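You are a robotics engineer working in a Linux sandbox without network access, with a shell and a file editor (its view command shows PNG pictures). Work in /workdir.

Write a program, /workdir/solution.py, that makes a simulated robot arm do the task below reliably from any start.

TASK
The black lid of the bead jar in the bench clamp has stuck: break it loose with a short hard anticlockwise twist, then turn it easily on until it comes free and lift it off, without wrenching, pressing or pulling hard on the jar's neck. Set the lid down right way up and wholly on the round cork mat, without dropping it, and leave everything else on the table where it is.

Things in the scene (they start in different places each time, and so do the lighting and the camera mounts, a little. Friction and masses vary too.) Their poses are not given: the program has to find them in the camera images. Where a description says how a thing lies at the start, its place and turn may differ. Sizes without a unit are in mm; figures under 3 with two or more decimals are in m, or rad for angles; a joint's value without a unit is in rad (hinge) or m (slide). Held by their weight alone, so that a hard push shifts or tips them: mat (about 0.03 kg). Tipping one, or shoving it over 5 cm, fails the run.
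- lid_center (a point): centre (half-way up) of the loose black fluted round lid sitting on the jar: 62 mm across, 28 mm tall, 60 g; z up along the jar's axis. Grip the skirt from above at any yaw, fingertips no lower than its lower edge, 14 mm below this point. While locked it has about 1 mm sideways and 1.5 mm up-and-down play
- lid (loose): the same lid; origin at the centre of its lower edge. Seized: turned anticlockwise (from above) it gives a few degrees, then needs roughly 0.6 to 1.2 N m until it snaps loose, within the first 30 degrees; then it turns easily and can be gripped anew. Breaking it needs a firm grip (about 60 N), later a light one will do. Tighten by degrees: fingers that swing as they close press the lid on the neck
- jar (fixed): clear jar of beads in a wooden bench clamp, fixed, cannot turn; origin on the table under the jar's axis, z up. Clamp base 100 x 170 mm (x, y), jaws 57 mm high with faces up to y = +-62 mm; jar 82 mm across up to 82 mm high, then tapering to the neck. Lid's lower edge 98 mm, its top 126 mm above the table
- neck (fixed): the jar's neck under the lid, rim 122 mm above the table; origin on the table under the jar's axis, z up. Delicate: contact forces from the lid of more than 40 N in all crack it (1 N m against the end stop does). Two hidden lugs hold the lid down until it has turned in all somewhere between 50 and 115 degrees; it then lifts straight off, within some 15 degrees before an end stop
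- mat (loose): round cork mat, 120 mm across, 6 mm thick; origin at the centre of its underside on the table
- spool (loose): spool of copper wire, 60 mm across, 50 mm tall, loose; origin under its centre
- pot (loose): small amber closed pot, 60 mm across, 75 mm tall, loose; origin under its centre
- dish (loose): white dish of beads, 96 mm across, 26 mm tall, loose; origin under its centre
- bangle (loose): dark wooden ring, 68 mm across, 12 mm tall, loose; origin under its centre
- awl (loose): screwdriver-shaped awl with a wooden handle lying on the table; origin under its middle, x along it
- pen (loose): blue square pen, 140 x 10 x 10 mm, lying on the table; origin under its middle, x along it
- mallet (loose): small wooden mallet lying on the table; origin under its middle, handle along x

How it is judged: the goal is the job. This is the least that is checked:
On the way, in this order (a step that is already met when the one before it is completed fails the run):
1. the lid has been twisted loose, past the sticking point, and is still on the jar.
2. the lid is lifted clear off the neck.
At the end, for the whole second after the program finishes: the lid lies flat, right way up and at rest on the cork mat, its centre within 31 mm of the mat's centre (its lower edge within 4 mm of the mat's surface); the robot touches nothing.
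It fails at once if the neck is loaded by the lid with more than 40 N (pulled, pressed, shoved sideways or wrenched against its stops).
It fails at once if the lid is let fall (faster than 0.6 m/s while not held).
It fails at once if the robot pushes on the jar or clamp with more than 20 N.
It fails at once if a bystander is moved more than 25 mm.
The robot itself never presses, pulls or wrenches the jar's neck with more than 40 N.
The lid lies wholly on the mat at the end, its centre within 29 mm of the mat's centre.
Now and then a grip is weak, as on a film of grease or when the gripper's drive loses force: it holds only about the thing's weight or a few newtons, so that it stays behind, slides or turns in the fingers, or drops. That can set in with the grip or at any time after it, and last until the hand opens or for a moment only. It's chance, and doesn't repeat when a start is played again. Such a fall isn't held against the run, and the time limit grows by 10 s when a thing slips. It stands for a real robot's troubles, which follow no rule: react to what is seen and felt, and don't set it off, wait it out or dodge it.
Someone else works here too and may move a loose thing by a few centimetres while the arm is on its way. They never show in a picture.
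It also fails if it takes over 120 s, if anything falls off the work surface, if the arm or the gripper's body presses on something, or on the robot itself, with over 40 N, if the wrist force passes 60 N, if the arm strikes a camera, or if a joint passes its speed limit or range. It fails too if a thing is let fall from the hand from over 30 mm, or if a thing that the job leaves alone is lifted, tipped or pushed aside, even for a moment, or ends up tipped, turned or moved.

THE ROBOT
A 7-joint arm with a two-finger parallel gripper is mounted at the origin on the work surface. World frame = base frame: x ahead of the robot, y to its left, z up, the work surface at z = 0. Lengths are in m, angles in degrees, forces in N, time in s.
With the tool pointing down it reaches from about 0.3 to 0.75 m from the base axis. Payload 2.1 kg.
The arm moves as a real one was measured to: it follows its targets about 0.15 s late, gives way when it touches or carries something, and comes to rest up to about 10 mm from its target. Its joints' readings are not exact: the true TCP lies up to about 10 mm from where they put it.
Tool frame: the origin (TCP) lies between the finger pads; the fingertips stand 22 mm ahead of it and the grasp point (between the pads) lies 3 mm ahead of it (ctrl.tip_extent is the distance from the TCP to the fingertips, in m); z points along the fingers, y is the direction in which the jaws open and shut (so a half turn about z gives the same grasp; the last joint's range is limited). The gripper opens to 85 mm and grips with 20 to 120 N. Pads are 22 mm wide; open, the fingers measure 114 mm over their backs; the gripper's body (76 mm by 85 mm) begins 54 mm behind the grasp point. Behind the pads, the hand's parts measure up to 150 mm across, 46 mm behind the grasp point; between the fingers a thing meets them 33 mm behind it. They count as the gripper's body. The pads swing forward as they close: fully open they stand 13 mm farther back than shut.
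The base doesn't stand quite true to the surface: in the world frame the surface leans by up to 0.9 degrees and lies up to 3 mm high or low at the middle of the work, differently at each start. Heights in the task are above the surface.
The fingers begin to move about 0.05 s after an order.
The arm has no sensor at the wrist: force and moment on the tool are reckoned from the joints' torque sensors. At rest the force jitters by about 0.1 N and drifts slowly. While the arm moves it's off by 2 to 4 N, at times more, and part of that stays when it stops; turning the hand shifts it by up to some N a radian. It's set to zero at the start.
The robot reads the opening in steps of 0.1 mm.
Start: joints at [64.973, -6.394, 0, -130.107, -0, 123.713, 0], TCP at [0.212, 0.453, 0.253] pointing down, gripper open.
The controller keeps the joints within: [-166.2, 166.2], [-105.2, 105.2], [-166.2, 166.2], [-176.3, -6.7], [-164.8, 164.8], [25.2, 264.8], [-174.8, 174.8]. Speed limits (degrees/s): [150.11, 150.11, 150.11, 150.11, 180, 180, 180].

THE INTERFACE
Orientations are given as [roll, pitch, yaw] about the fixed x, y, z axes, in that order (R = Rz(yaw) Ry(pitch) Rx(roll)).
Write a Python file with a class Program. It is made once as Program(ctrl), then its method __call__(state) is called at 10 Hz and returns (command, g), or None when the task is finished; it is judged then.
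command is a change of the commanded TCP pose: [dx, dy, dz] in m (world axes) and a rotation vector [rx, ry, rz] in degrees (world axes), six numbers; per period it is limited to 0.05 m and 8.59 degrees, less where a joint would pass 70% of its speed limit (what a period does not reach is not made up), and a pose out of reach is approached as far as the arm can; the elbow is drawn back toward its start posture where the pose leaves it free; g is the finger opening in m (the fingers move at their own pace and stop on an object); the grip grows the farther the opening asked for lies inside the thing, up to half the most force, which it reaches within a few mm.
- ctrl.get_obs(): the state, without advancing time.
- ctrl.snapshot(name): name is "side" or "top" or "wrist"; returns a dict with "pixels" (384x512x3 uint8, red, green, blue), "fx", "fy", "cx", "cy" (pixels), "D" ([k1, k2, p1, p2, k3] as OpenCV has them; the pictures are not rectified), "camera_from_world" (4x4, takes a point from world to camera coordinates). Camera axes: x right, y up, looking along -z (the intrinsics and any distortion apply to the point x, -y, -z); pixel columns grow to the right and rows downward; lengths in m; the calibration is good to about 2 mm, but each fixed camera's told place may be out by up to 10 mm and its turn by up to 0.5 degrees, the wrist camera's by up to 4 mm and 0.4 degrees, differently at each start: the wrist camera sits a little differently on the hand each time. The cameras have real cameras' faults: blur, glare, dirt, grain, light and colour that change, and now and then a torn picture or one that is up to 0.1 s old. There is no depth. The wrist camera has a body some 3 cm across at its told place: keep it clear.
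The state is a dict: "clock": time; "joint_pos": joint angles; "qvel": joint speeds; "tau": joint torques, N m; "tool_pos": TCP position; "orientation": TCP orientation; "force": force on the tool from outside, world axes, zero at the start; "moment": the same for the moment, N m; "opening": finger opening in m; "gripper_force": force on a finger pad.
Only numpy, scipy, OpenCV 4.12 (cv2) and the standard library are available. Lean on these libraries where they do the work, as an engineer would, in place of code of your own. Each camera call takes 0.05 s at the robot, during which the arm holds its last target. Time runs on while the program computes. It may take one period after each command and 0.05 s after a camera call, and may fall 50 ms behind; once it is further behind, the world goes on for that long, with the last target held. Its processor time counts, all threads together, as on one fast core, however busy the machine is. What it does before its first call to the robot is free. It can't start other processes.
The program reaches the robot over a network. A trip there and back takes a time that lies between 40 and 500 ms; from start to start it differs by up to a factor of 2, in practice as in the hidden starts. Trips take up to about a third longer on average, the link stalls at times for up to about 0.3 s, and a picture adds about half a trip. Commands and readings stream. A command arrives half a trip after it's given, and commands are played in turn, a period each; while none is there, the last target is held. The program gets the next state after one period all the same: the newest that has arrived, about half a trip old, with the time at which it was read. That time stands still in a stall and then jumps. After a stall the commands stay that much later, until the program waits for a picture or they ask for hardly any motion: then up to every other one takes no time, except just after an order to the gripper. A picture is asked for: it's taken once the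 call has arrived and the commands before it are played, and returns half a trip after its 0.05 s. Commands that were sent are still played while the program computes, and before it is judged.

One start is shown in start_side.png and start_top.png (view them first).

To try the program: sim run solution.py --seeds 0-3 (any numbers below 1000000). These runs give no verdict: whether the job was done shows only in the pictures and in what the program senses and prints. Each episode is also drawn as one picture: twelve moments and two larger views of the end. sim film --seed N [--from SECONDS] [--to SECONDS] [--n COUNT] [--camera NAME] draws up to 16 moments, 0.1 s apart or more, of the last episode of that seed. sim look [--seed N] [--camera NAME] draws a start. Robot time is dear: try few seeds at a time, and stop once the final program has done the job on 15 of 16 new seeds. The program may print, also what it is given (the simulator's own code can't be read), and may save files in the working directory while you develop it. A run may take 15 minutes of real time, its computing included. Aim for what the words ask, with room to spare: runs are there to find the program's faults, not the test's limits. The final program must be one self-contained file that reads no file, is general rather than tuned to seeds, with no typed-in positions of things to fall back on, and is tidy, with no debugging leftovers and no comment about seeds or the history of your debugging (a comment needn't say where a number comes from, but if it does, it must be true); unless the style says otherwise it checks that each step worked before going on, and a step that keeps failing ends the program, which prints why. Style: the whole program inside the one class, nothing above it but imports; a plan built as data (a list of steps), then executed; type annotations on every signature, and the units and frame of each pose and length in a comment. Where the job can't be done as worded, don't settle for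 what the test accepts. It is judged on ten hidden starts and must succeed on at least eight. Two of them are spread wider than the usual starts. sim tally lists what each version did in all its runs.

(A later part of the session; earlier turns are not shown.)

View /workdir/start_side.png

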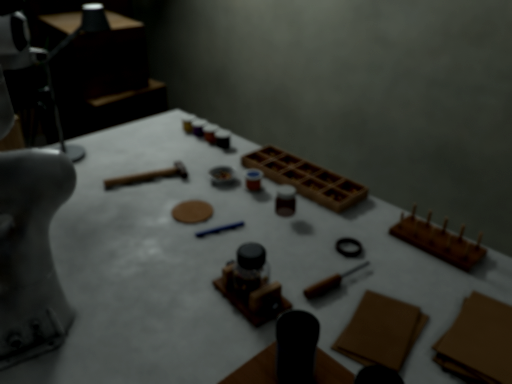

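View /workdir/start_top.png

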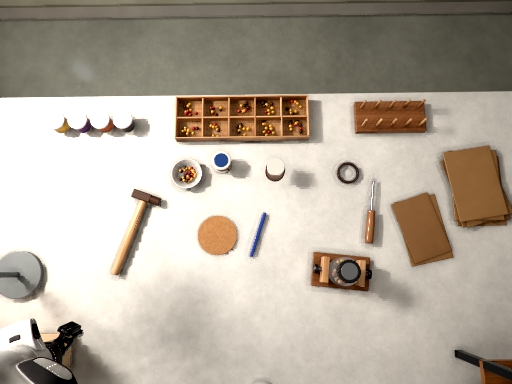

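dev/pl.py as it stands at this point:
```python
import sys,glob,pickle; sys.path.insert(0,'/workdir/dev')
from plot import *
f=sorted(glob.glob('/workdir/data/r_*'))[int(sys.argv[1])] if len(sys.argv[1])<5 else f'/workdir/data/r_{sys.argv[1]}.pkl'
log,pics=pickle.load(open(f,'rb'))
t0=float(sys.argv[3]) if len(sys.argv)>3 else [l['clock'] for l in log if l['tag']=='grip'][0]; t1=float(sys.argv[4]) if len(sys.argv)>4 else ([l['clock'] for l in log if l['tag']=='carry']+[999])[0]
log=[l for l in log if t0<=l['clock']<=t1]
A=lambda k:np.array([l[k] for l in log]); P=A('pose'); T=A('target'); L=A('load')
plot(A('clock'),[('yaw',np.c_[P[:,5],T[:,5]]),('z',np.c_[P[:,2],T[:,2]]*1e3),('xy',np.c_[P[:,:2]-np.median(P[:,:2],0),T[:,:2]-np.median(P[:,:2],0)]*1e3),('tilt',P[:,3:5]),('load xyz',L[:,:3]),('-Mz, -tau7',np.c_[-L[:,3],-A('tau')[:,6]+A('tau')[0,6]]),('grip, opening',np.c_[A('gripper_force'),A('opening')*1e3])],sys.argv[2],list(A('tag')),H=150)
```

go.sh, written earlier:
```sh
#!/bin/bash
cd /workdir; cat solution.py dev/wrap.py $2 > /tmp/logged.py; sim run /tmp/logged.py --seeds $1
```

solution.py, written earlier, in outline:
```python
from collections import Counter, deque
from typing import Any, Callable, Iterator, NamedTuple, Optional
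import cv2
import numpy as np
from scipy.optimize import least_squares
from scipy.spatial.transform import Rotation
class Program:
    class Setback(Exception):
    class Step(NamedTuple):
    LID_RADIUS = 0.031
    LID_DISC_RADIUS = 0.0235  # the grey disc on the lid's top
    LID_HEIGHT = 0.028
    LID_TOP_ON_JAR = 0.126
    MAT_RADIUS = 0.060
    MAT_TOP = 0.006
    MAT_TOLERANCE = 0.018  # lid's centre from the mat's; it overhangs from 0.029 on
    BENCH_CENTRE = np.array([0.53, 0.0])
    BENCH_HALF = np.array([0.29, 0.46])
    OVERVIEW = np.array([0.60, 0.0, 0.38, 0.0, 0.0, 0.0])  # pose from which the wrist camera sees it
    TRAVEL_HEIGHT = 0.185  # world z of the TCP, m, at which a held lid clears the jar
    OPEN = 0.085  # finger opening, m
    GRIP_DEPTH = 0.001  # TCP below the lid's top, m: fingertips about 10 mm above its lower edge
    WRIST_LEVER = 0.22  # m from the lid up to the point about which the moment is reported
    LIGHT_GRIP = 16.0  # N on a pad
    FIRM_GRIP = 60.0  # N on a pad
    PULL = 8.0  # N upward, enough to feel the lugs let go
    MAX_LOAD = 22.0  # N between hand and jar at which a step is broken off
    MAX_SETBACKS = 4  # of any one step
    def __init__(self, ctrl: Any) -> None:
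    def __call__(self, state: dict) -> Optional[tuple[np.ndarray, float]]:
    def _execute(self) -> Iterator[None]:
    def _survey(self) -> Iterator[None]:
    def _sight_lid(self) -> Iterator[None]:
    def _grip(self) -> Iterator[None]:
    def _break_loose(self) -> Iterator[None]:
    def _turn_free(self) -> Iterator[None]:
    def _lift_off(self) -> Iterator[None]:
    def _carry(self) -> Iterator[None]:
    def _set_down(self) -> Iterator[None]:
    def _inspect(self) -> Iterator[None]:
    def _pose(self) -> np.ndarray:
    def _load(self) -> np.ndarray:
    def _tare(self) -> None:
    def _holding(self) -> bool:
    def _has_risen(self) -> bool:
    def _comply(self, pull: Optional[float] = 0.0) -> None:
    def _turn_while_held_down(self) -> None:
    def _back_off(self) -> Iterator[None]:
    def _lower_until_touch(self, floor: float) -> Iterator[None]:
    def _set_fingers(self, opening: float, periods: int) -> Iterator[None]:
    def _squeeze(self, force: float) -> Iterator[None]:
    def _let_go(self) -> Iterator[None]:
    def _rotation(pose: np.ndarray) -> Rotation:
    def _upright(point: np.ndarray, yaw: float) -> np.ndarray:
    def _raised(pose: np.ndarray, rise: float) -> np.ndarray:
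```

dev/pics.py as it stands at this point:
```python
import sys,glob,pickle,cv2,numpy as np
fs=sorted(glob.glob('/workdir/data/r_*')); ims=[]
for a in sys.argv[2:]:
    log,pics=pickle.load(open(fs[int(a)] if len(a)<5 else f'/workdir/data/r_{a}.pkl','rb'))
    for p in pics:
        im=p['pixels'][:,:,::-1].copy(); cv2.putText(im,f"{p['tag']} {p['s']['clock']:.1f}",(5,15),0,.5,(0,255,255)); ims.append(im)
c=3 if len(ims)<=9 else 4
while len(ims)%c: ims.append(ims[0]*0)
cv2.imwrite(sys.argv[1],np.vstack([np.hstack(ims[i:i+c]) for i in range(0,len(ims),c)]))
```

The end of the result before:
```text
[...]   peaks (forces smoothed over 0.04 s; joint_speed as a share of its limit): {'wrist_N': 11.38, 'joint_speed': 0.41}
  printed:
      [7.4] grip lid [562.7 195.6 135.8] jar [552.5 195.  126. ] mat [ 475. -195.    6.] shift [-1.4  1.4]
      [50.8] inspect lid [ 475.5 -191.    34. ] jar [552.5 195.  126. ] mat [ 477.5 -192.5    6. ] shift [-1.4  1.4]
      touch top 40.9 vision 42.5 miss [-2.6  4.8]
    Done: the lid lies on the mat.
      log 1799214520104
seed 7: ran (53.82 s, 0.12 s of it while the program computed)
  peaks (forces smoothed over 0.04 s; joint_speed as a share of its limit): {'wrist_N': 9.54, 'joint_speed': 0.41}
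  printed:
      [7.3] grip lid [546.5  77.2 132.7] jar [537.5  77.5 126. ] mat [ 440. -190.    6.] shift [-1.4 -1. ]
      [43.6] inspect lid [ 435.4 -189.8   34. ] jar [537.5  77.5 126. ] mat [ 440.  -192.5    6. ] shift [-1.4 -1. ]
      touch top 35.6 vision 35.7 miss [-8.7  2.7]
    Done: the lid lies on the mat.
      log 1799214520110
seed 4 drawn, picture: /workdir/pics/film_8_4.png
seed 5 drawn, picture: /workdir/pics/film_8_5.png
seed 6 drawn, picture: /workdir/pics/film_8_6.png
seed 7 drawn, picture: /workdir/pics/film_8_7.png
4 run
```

```bash
cd /workdir; cat > dev/sum.py <<'E'
import sys,glob,pickle,numpy as np
for f in sorted(glob.glob('/workdir/data/r_*'))[-int(sys.argv[1]):]:
    log,pics=pickle.load(open(f,'rb'))
    A=lambda k:np.array([l[k] for l in log]); tag=A('tag'); L=A('load'); P=A('pose'); t=A('clock'); G=A('gripper_force')
    b=tag=='break loose'; u=tag=='turn free'; li=tag=='lift off'; c=(tag=='carry')|(tag=='set down')
    if not li.any(): print(f,'no lift'); continue
    j=b|u|li; i=np.where(u)[0][-1]; k=i
    held=np.where((-L[:i+1,2]>6)&(P[:i+1,2]<P[i,2]-.0032)&(u|b)[:i+1])[0]; k=held[-1] if len(held) else i
    e=np.where(li)[0][-1]; s0=np.where(b)[0][0]
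    print(f"{f[-10:-4]} T {t[-1]:.0f} peakMz {(-L[b,3]).max():.2f} dip {(-L[b,3]).min():.2f} firm {G[b].max():.0f} light {np.median(G[u]):.0f} turnMz {(-L[u|li,3]).min():.2f}..{(-L[u|li,3]).max():.2f} rel {P[k,5]-P[s0,5]:.0f} over {P[e,5]-P[k,5]:.1f} side {np.linalg.norm(L[j,:2],axis=1).max():.1f} Fz {L[j,2].min():.1f}..{L[j,2].max():.1f} liftFz {L[li,2].min():.1f} tilt {np.linalg.norm(P[j,3:5],axis=1).max():.1f} carryG {G[c][10:].min() if c.sum()>10 else -1:.0f} npics {len(pics)}")
E
python3 dev/sum.py 5
cat > dev/f_inj.py <<'E'
_W=Program
class Program(_W):
    # weak drive in the first twist, then during the easy turn, then a drop on the way
    def __call__(s,st):
        r=super().__call__(st)
        if r is None: return r
        d=s.__dict__.setdefault('inj',dict(n={},on=False,done=set()))
        n=d['n'][s.step.name]=d['n'].get(s.step.name,0)+1
        for name,at,g in INJ:
            if s.step.name==name and n==at: d['on']=g; print('  inject',name,st['clock'])
        if s.opening==s.OPEN: d['on']=False
        if d['on']:
            if d['on']>.063:
                d['k']=d.get('k',0)+1
                if d['k']>3: d['on']=False; d['k']=0; return r
            elif s._pose()[2]-s.grip_height>.024: return r
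            return r[0],max(r[1],d['on'])
        return r
E
(echo "INJ=[('break loose',1,.0624),('turn free',45,.0624)]"; cat dev/f_inj.py) > dev/f_a.py
(echo "INJ=[('carry',17,.07)]"; cat dev/f_inj.py) > dev/f_b.py
dev/go.sh 8 dev/f_a.py;  python3 dev/pl.py -1 /tmp/p.png; dev/go.sh 9-11 dev/f_b.py
```

View /tmp/p.png

```text
455552 T 48 peakMz 0.81 dip -0.45 firm 19 light 16 turnMz -0.14..0.08 rel 87 over 5.3 side 5.1 Fz -12.0..4.5 liftFz -2.2 tilt 0.7 carryG 63 npics 13
520104 T 60 peakMz 0.79 dip -0.23 firm 57 light 19 turnMz 0.06..0.85 rel 102 over 2.8 side 6.9 Fz -10.2..5.5 liftFz -4.2 tilt 0.6 carryG 65 npics 13
520105 T 55 peakMz 0.82 dip -0.45 firm 66 light 17 turnMz -0.35..-0.04 rel 82 over 5.1 side 7.8 Fz -10.9..2.8 liftFz -4.7 tilt 0.8 carryG 65 npics 13
520110 T 52 peakMz 0.81 dip -0.50 firm 61 light 16 turnMz -0.25..-0.02 rel 71 over 4.3 side 5.2 Fz -10.0..3.0 liftFz -2.9 tilt 0.6 carryG 65 npics 13
520159 T 50 peakMz 1.64 dip -0.41 firm 61 light 17 turnMz -0.66..0.31 rel 67 over 3.5 side 8.0 Fz -8.8..3.6 liftFz -4.3 tilt 0.7 carryG 65 npics 13
seed 8: ran (81.25 s, 0.1 s of it while the program computed)
  peaks (forces smoothed over 0.04 s; joint_speed as a share of its limit): {'wrist_N': 8.42, 'joint_speed': 0.46}; upsets: ['mat was moved 16 mm at 67.2 s']
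  printed:
      [6.6] grip lid [480.3 198.6 130. ] jar [475. 195. 126.] mat [ 595. -225.    6.] shift [-2.2 -1.2]
      inject break loose 13.5917
    22.6 s, break loose: the fingers turned without the lid
      [26.0] grip lid [480.5 199.  130.1] jar [475. 195. 126.] mat [ 595. -225.    6.] shift [-2.2 -1.2]
      inject turn free 41.3833
    44.1 s, lift off: the lid stayed behind
      [47.0] grip lid [481.  197.7 130.3] jar [475. 195. 126.] mat [ 595. -225.    6.] shift [-2.2 -1.2]
      [75.6] inspect lid [ 602.7 -208.8   34. ] jar [475. 195. 126.] mat [ 605. -210.    6.] shift [-2.2 -1.2]
    Done: the lid lies on the mat.
      log 1799214607249
seed 8 drawn, picture: /workdir/pics/film_9_8.png
1 run
seed 9: ran (63.67 s, 0.23 s of it while the program computed)
  peaks (forces smoothed over 0.04 s; joint_speed as a share of its limit): {'wrist_N': 10.26, 'joint_speed': 0.43}; upsets: ['mat was moved 22 mm at 28.3 s']
  printed:
      [7.1] grip lid [473.9 182.9 128.8] jar [477.5 187.5 126. ] mat [ 607.5 -165.     6. ] shift [-1.1  2.1]
      inject carry 27.8
    28.7 s, carry: the lid slipped out of the hand
      [35.8] grip lid [584.3 -65.7  31.9] jar [477.5 187.5 126. ] mat [ 590.  -197.5    6. ] shift [-1.1  2.1]
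      [57.3] inspect lid [ 579.1 -187.2   34. ] jar [477.5 187.5 126. ] mat [ 582.5 -188.8    6. ] shift [-1.1  2.1]
    Done: the lid lies on the mat.
      log 1799214679426
seed 10: ran (65.22 s, 0.23 s of it while the program computed)
  peaks (forces smoothed over 0.04 s; joint_speed as a share of its limit): {'wrist_N': 9.12, 'joint_speed': 0.46}
  printed:
      [8.1] grip lid [ 447.1 -127.   128.7] jar [ 442.5 -120.   126. ] mat [630. 195.   6.] shift [-3.6 -2.5]
      inject carry 30.15
    31.4 s, carry: the lid slipped out of the hand
      [39.5] grip lid [678.  233.2  35.6] jar [ 442.5 -120.   126. ] mat [635. 175.   6.] shift [-3.6 -2.5]
      [59.3] inspect lid [628.1 185.3  34. ] jar [ 442.5 -120.   126. ] mat [632.5 187.5   6. ] shift [-3.6 -2.5]
    Done: the lid lies on the mat.
      log 1799214679272
seed 11: ran (117.67 s, 0.53 s of it while the program computed)
  peaks (forces smoothed over 0.04 s; joint_speed as a share of its limit): {'wrist_N': 12.72, 'joint_speed': 0.43}
  printed:
      [7.7] grip lid [571.7 -25.8 126.3] jar [555. -20. 126.] mat [540. 185.   6.] shift [-4.2  1.4]
      inject carry 34.5417
    36.0 s, carry: the lid slipped out of the hand
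      [43.7] grip lid [ 631.9 -266.7   13.5] jar [555. -20. 126.] mat [562.5 170.    6. ] shift [-4.2  1.4]
    48.2 s, grip: something is in the hand's way
      [52.5] grip lid [ 631.6 -265.2   12.7] jar [555. -20. 126.] mat [562.5 170.    6. ] shift [-4.2  1.4]
    59.0 s, grip: something is in the hand's way
    62.1 s, sight lid: the wrist camera does not see the lid
    73.5 s, sight lid: the wrist camera does not see the lid
      [79.3] grip lid [ 631.2 -267.6   15.1] jar [555. -20. 126.] mat [560. 170.   6.] shift [-4.2  1.4]
    99.4 s, carry: the wrist camera does not see the mat
    107.4 s, carry: the wrist camera does not see the mat
    115.8 s, carry: the wrist camera does not see the mat
    Giving up: the step 'carry' keeps failing.
      log 1799214679378
seed 9 drawn, picture: /workdir/pics/film_12_9.png
seed 10 drawn, picture: /workdir/pics/film_12_10.png
seed 11 drawn, picture: /workdir/pics/film_12_11.png
3 run
```

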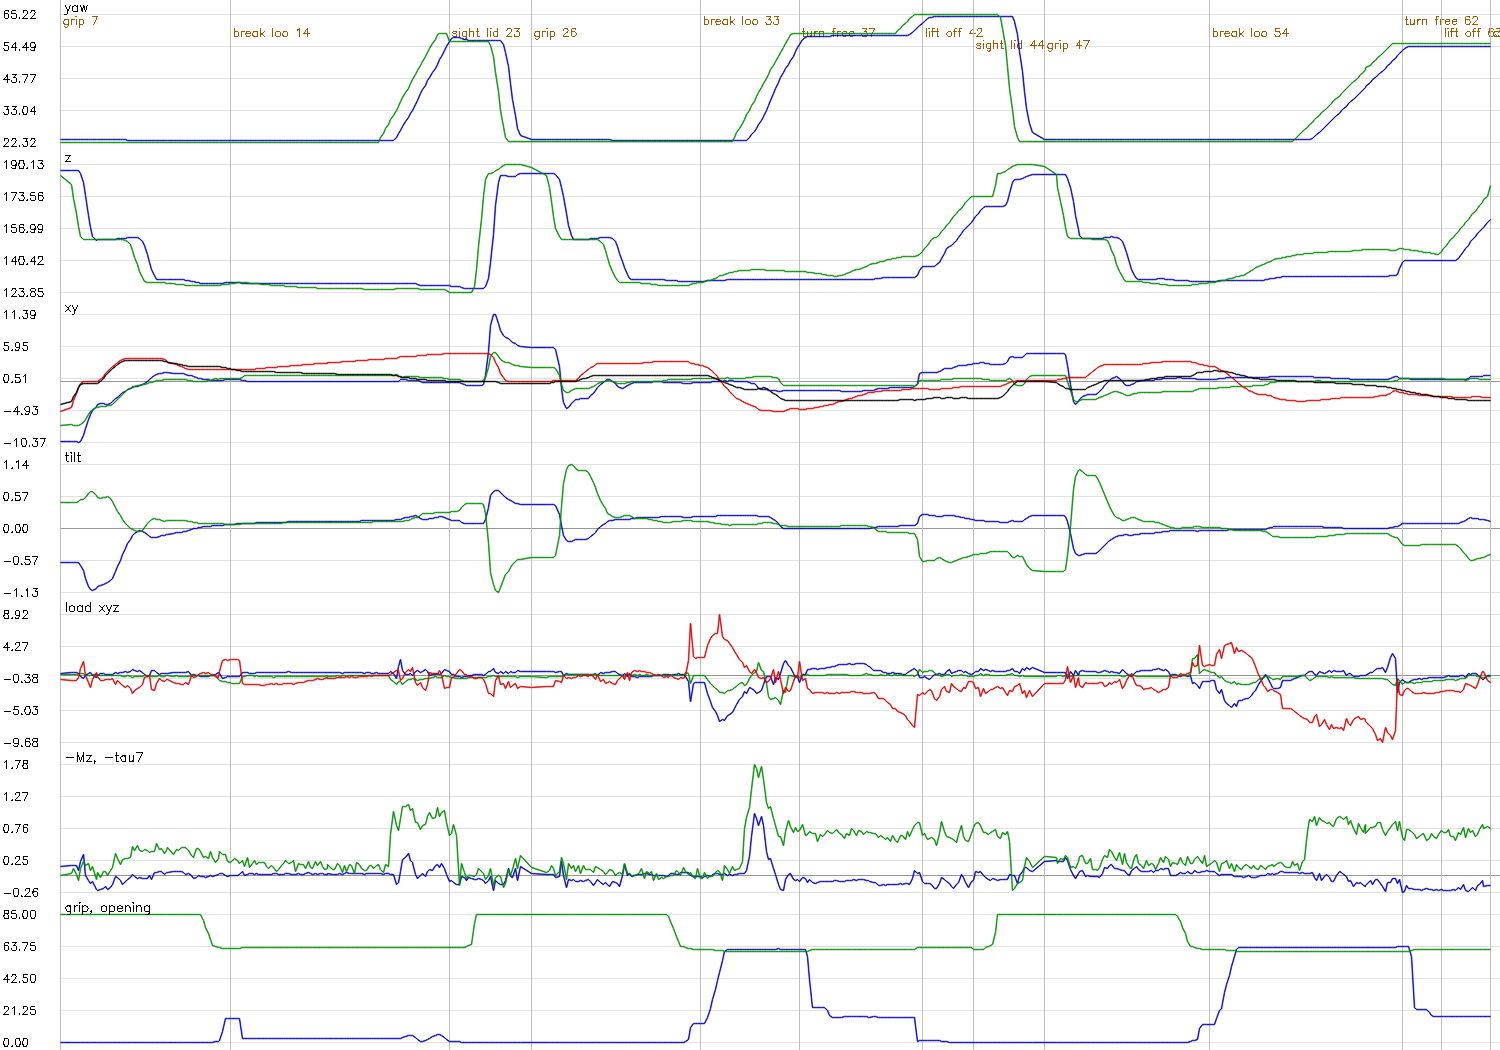

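```bash
cd /workdir; python3 dev/pl.py 1799214520104 /tmp/p.png;  python3 dev/pl.py 1799214520159 /tmp/p2.png; python3 - <<'E'
import pickle,cv2,numpy as np
ims=[]
for f,idx in (('1799214679378',[0,5,6,10,-12,-1]),('1799214679272',[0,5,6]),('1799214679426',[0,5,6])):
    log,pics=pickle.load(open(f'data/r_{f}.pkl','rb'))
    for i in idx:
        p=pics[i]; im=p['pixels'][:,:,::-1].copy(); cv2.putText(im,f"{p['tag']} {p['s']['clock']:.1f}",(5,15),0,.5,(0,0,255)); ims.append(im)
cv2.imwrite('/tmp/w.png',np.vstack([np.hstack(ims[i:i+3]) for i in range(0,12,3)]))
E
sim film --seed 11 --from 34.5 --to 37.5 --n 16 --camera side
```

View /tmp/w.png

View /tmp/p.png

View /tmp/p2.png

```text
picture: /workdir/pics/part_0_11.png
```

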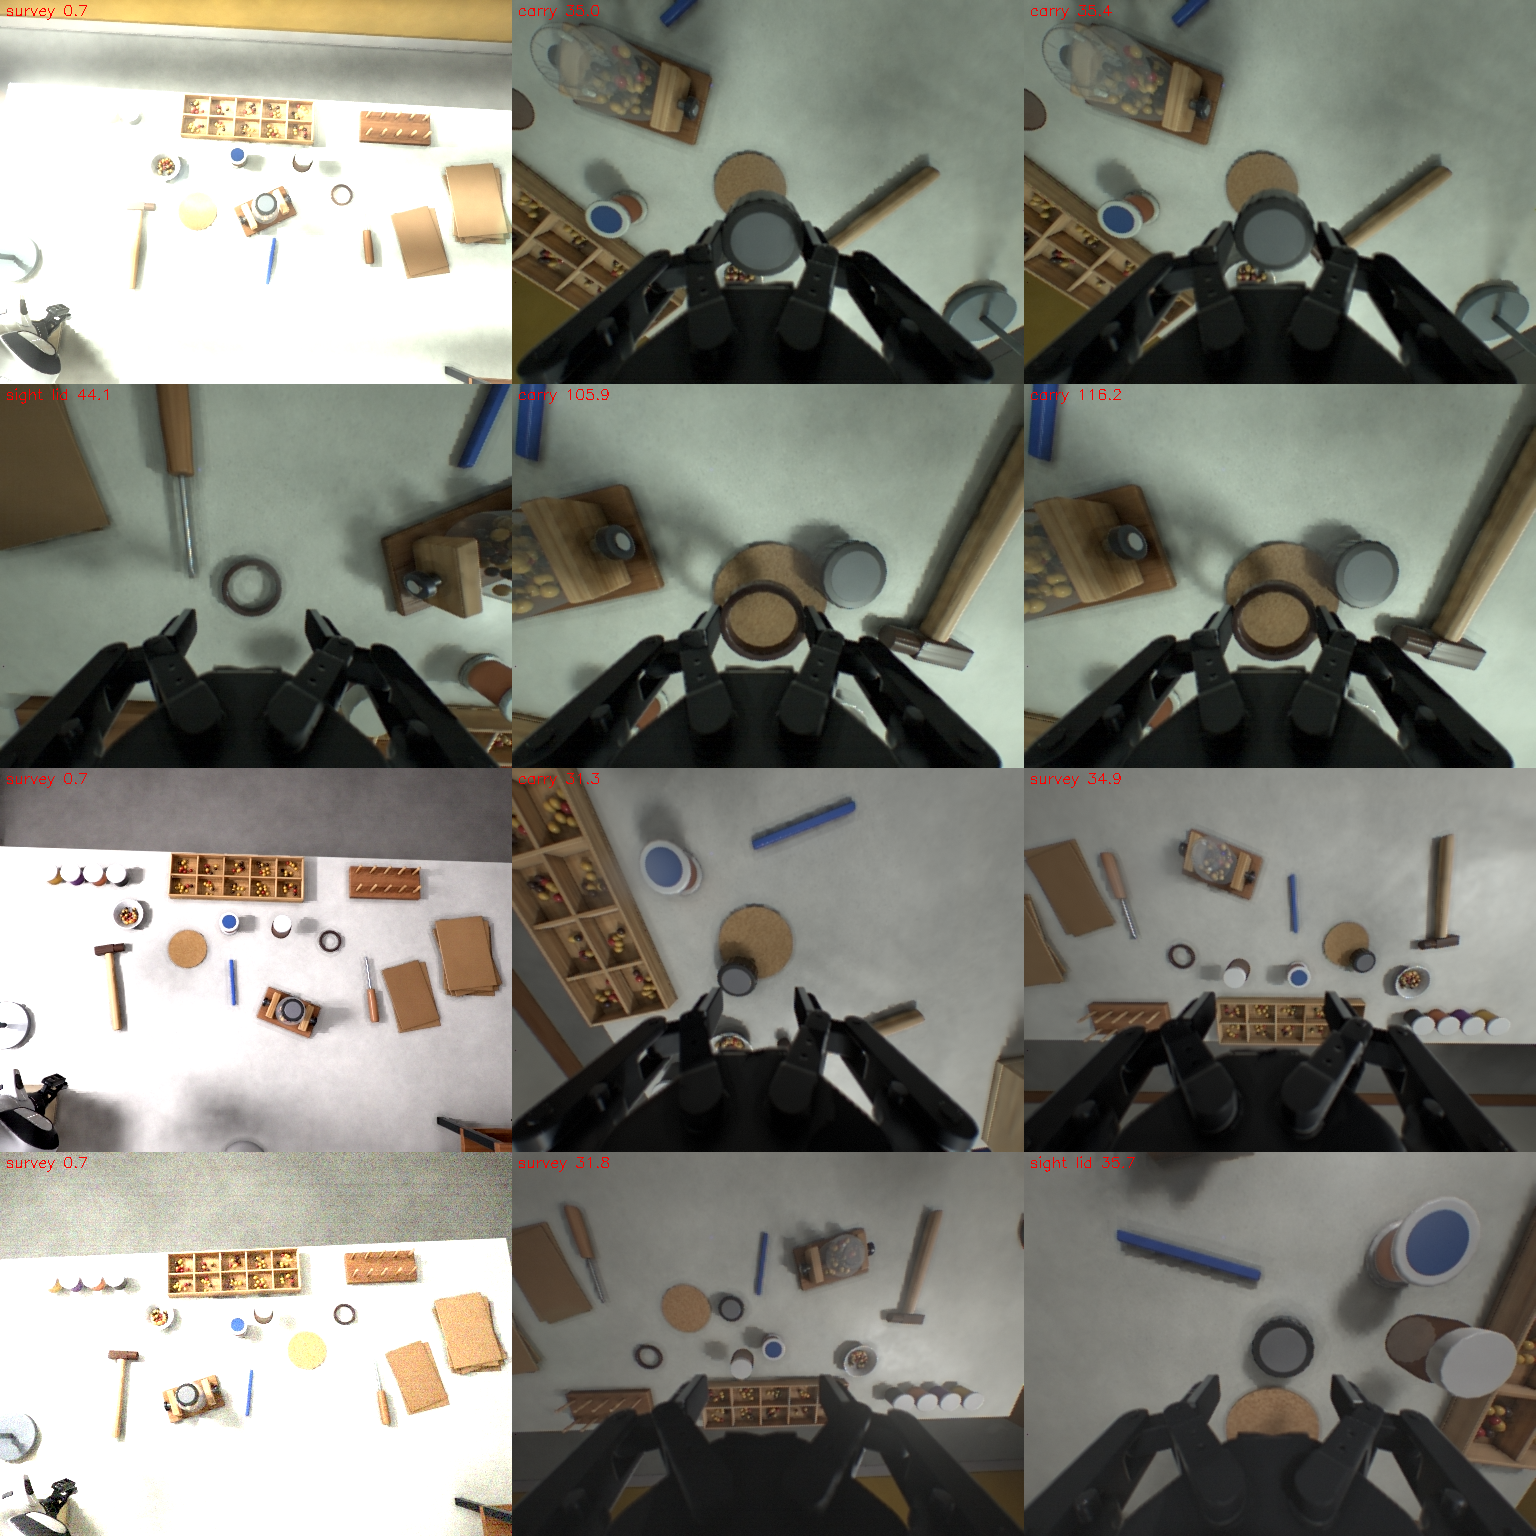

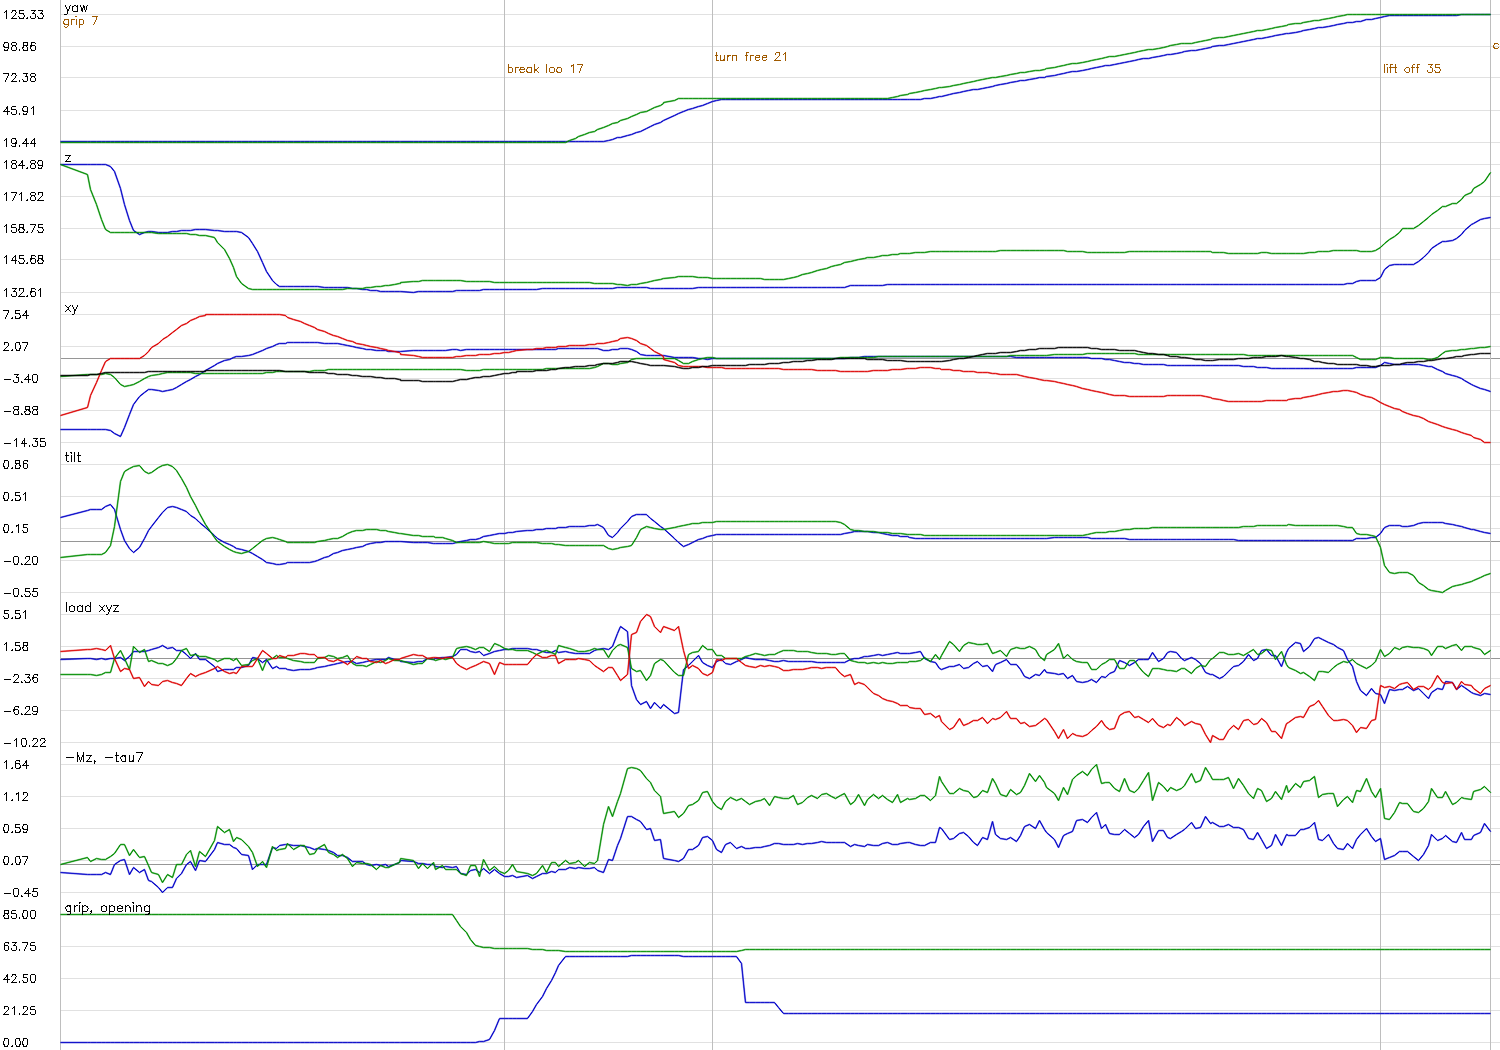

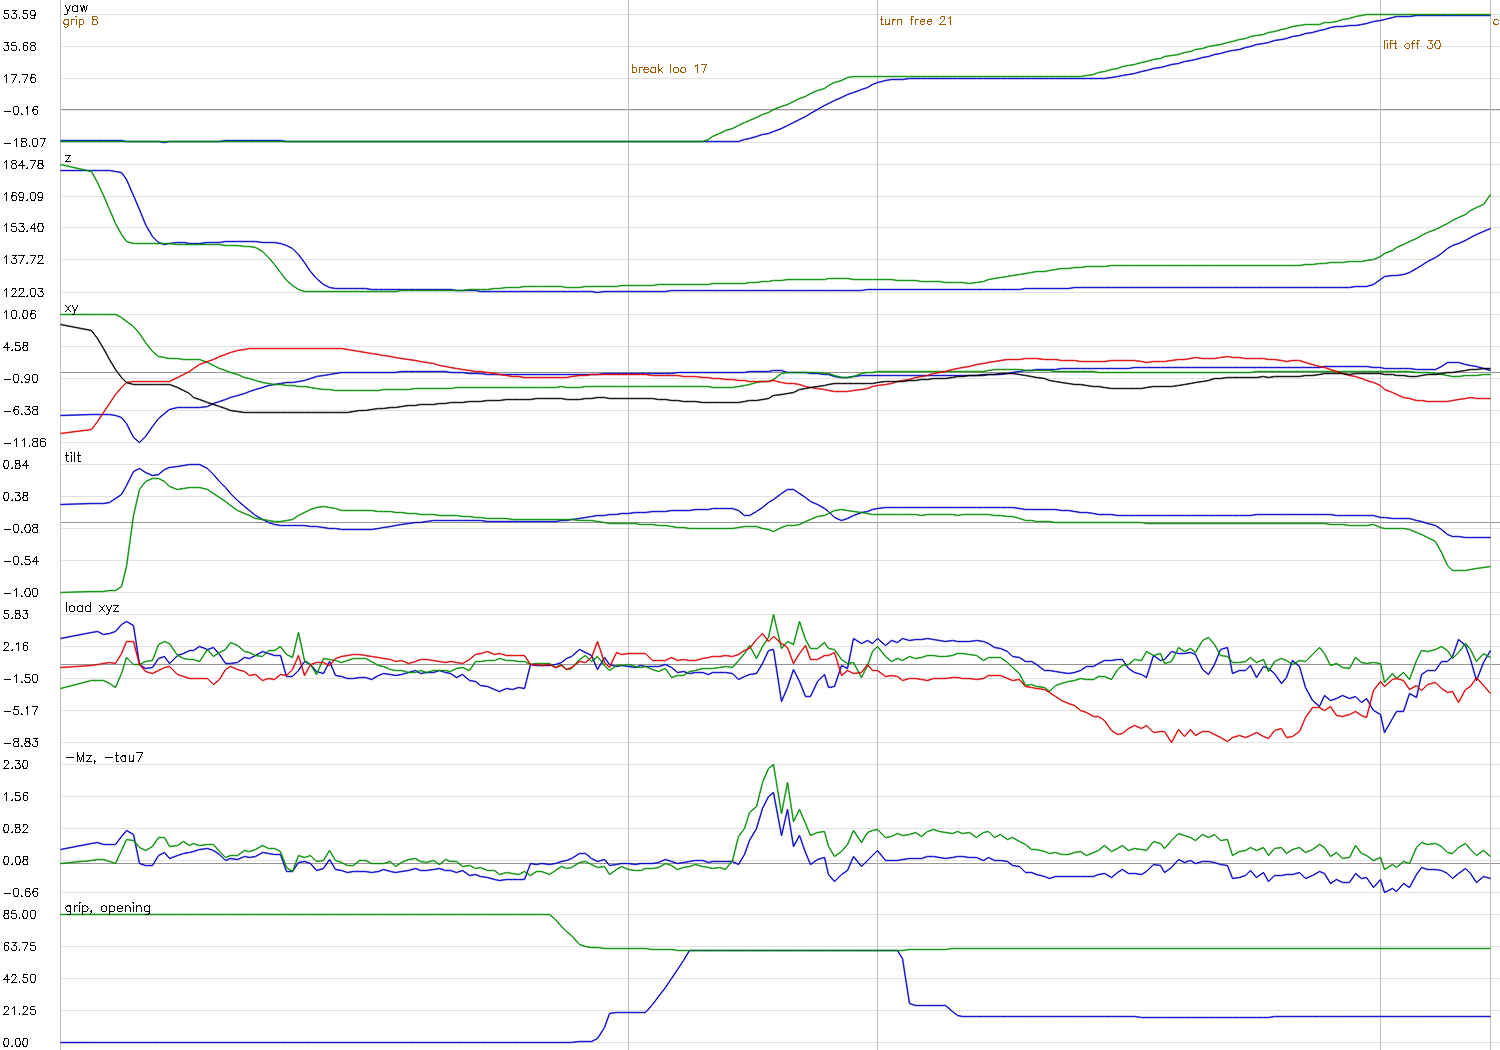

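```bash
cd /workdir; cat > dev/crops.py <<'E'
import sys,glob,pickle,numpy as np,cv2
sys.path.insert(0,'/workdir')
from solution import Program
P=Program.__new__(Program)
ims=[]
for f in sorted(glob.glob('/workdir/data/r_*'))[-int(sys.argv[1]):]:
    log,pics=pickle.load(open(f,'rb'))
    A=lambda k:np.array([l[k] for l in log]); tag=A('tag'); L=A('load'); Po=A('pose'); T=A('target')
    u=np.where(tag=='turn free')[0]; u=u[(L[u,2]<-6)]; li=tag=='lift off'
    if len(u): print(f[-10:-4],'reach %.2f'%np.hypot(*Po[u[0],:2]),'offset z',np.percentile((T-Po)[u,2]*1e3,[10,50,90]).round(1),'xy',np.abs((T-Po)[u,:2]*1e3).max(0).round(1),'Fz',np.median(L[u,2]).round(1),'lift Fz',np.median(L[li,2]).round(1))
    w=[p for p in pics if p['name']=='wrist' and p['tag'] in('sight lid','inspect')]
    for p in (w[0],w[min(2,len(w)-1)],w[-1]):
        p['last_row']=384
        im,_,_=P._plan_view(p,p['lid'][:2],np.full(2,.06),p['lid'][2],.0006); im=im[:,:,::-1].astype(np.uint8).copy(); cv2.putText(im,f[-10:-4],(2,12),0,.4,(0,0,255)); ims.append(im)
while len(ims)%9: ims.append(ims[0]*0)
cv2.imwrite('/tmp/w.png',np.vstack([np.hstack(ims[i:i+9]) for i in range(0,len(ims),9)]))
E
python3 dev/crops.py 10; python3 - <<'E'
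import pickle,cv2,numpy as np
log,pics=pickle.load(open(f'data/r_1799214679378.pkl','rb'))
ims=[p['pixels'][:,:,::-1] for p in pics if p['tag']=='survey'][1:]
cv2.imwrite('/tmp/w2.png',np.hstack([cv2.resize(i,None,fx=1.3,fy=1.3) for i in ims]))
E
```

View /tmp/w.png

View /tmp/w2.png

```text
032920 reach 0.52 offset z [8.1 9.2 9.4] xy [2.9 1.4] Fz -6.5 lift Fz nan
455552 reach 0.56 offset z [12.  14.9 15.9] xy [4.2 4.1] Fz -9.5 lift Fz -0.7
520104 reach 0.60 offset z [12.8 13.5 13.9] xy [6.2 1.5] Fz -7.8 lift Fz -3.4
520105 reach 0.64 offset z [ 9.4 11.3 12. ] xy [4.3 4.2] Fz -8.2 lift Fz -4.0
520110 reach 0.55 offset z [11.6 13.5 14.4] xy [6.  0.8] Fz -7.5 lift Fz -1.5
520159 reach 0.60 offset z [10.7 11.  11.1] xy [2.4 2.7] Fz -7.8 lift Fz -2.4
607249 reach 0.52 offset z [11.  11.1 11.1] xy [0.4 2.5] Fz -7.1 lift Fz -2.1
679272 reach 0.46 offset z [13.1 13.4 13.9] xy [1.4 1.3] Fz -7.8 lift Fz -2.3
679378 reach 0.57 offset z [ 9.9 10.3 11.3] xy [2.2 2.1] Fz -7.9 lift Fz -2.8
679426 reach 0.51 offset z [12.1 12.3 12.6] xy [2.4 4.9] Fz -7.8 lift Fz -3.0
numpy/_core/fromnumeric.py:3860: RuntimeWarning: Mean of empty slice.
  return _methods._mean(a, axis=axis, dtype=dtype,
numpy/_core/_methods.py:144: RuntimeWarning: invalid value encountered in scalar divide
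  ret = ret.dtype.type(ret / rcount)
```

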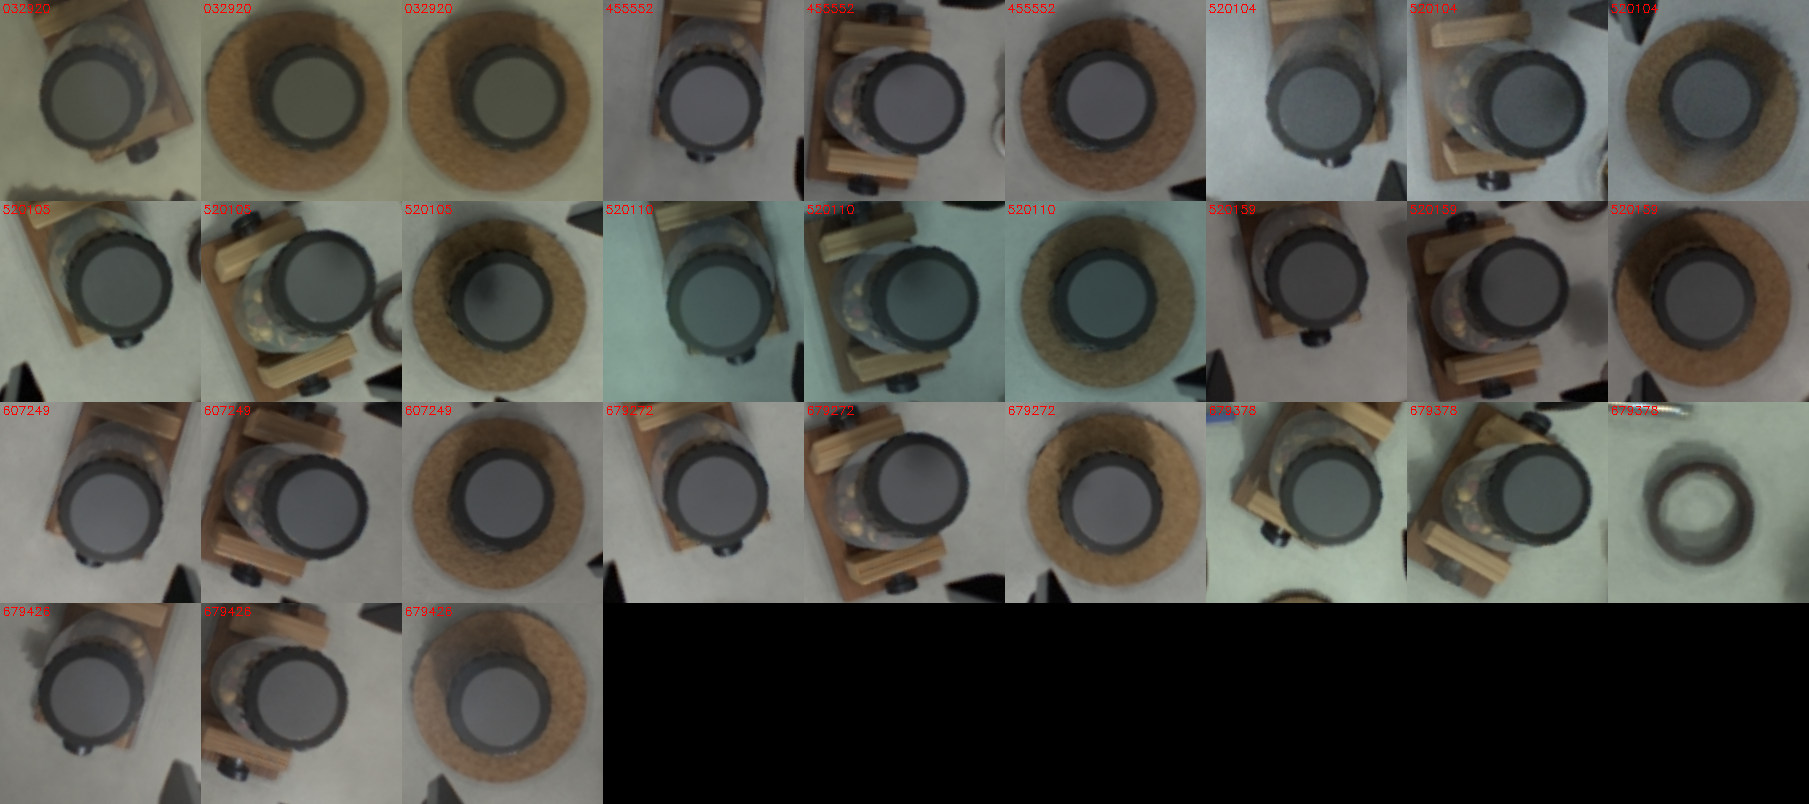

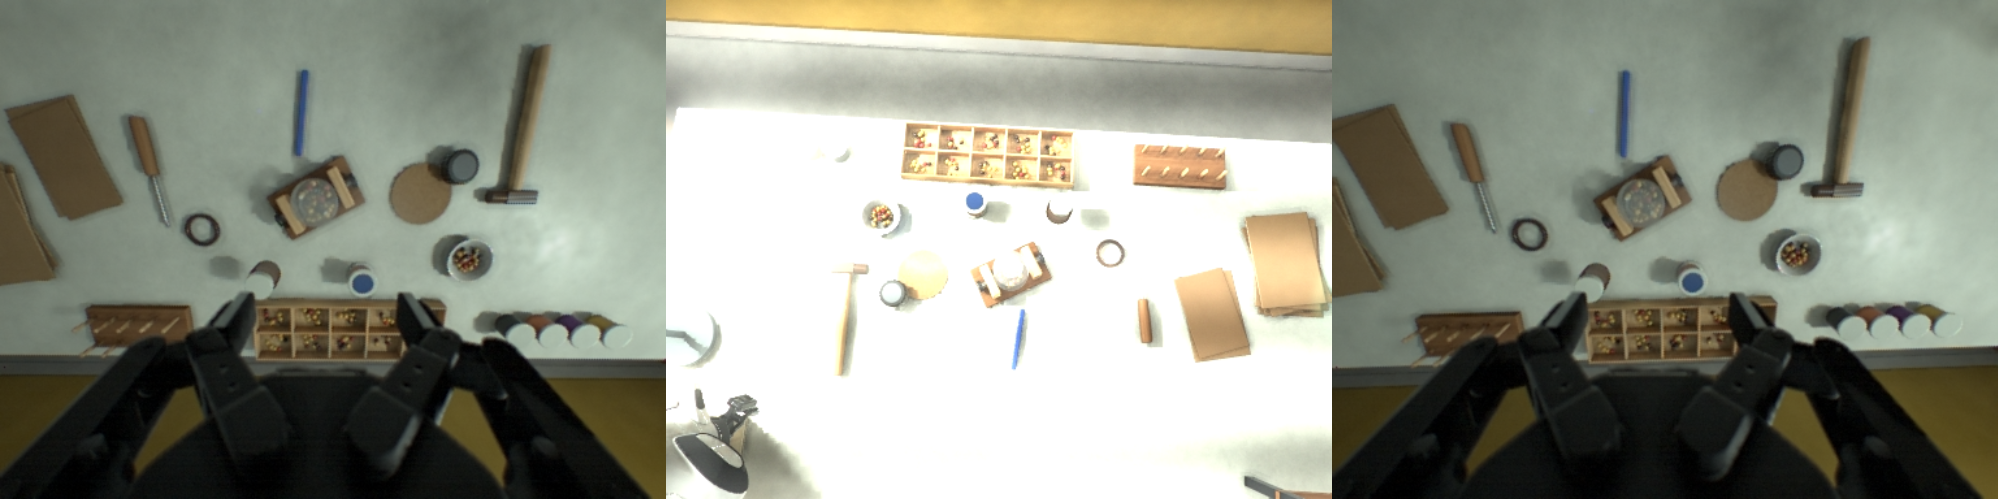

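```bash
cd /workdir; python3 - <<'E'
import pickle,cv2,numpy as np
log,pics=pickle.load(open(f'data/r_1799214679378.pkl','rb'))
for i,p in enumerate(pics): print(i,p['name'],p['tag'],round(p['s']['clock'],1),p['lid'].round(3))
ims=[p['pixels'][:,:,::-1] for p in pics if p['tag']=='sight lid' and 60<p['s']['clock']<75]
cv2.imwrite('/tmp/w2.png',np.hstack([cv2.resize(i,None,fx=1.6,fy=1.6) for i in (ims[0],ims[-1])]))
E
```

View /tmp/w2.png

View /workdir/pics/part_0_11.png

```text
0 top survey 0.7 [0. 0. 0.]
1 wrist sight lid 4.4 [ 0.555 -0.02   0.126]
2 wrist sight lid 4.9 [ 0.555 -0.02   0.126]
3 wrist sight lid 7.5 [ 0.555 -0.02   0.126]
4 wrist sight lid 8.0 [ 0.555 -0.02   0.126]
5 wrist carry 35.0 [ 0.572 -0.026  0.126]
6 wrist carry 35.4 [ 0.572 -0.026  0.126]
7 wrist survey 39.6 [ 0.572 -0.026  0.126]
8 wrist sight lid 43.1 [ 0.64  -0.268  0.028]
9 wrist sight lid 43.6 [ 0.64  -0.268  0.028]
10 wrist sight lid 44.1 [ 0.64  -0.268  0.028]
11 wrist sight lid 52.4 [ 0.632 -0.267  0.013]
12 wrist sight lid 52.8 [ 0.632 -0.267  0.013]
13 wrist sight lid 60.6 [ 0.632 -0.265  0.013]
14 wrist sight lid 61.0 [ 0.632 -0.265  0.013]
15 wrist sight lid 61.5 [ 0.632 -0.265  0.013]
16 wrist sight lid 62.0 [ 0.632 -0.265  0.013]
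17 wrist sight lid 62.5 [ 0.632 -0.265  0.013]
18 top survey 68.3 [ 0.632 -0.265  0.013]
19 wrist sight lid 72.0 [ 0.555 -0.02   0.126]
20 wrist sight lid 72.4 [ 0.555 -0.02   0.126]
21 wrist sight lid 72.9 [ 0.555 -0.02   0.126]
22 wrist sight lid 73.4 [ 0.555 -0.02   0.126]
23 wrist sight lid 73.8 [ 0.555 -0.02   0.126]
24 wrist survey 75.6 [ 0.555 -0.02   0.126]
25 wrist sight lid 78.7 [ 0.638 -0.27   0.028]
26 wrist sight lid 79.2 [ 0.638 -0.27   0.028]
27 wrist sight lid 79.7 [ 0.638 -0.27   0.028]
28 wrist carry 95.1 [ 0.631 -0.268  0.015]
29 wrist carry 95.5 [ 0.631 -0.268  0.015]
30 wrist carry 97.9 [ 0.631 -0.268  0.015]
31 wrist carry 98.4 [ 0.631 -0.268  0.015]
32 wrist carry 98.8 [ 0.631 -0.268  0.015]
33 wrist carry 99.3 [ 0.631 -0.268  0.015]
34 wrist carry 99.8 [ 0.631 -0.268  0.015]
35 wrist carry 102.7 [ 0.631 -0.268  0.015]
36 wrist carry 103.2 [ 0.631 -0.268  0.015]
37 wrist carry 105.9 [ 0.631 -0.268  0.015]
38 wrist carry 106.3 [ 0.631 -0.268  0.015]
39 wrist carry 106.8 [ 0.631 -0.268  0.015]
40 wrist carry 107.3 [ 0.631 -0.268  0.015]
41 wrist carry 107.7 [ 0.631 -0.268  0.015]
42 wrist carry 110.9 [ 0.631 -0.268  0.015]
43 wrist carry 111.4 [ 0.631 -0.268  0.015]
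44 wrist carry 114.4 [ 0.631 -0.268  0.015]
45 wrist carry 114.8 [ 0.631 -0.268  0.015]
46 wrist carry 115.3 [ 0.631 -0.268  0.015]
47 wrist carry 115.7 [ 0.631 -0.268  0.015]
48 wrist carry 116.2 [ 0.631 -0.268  0.015]
```

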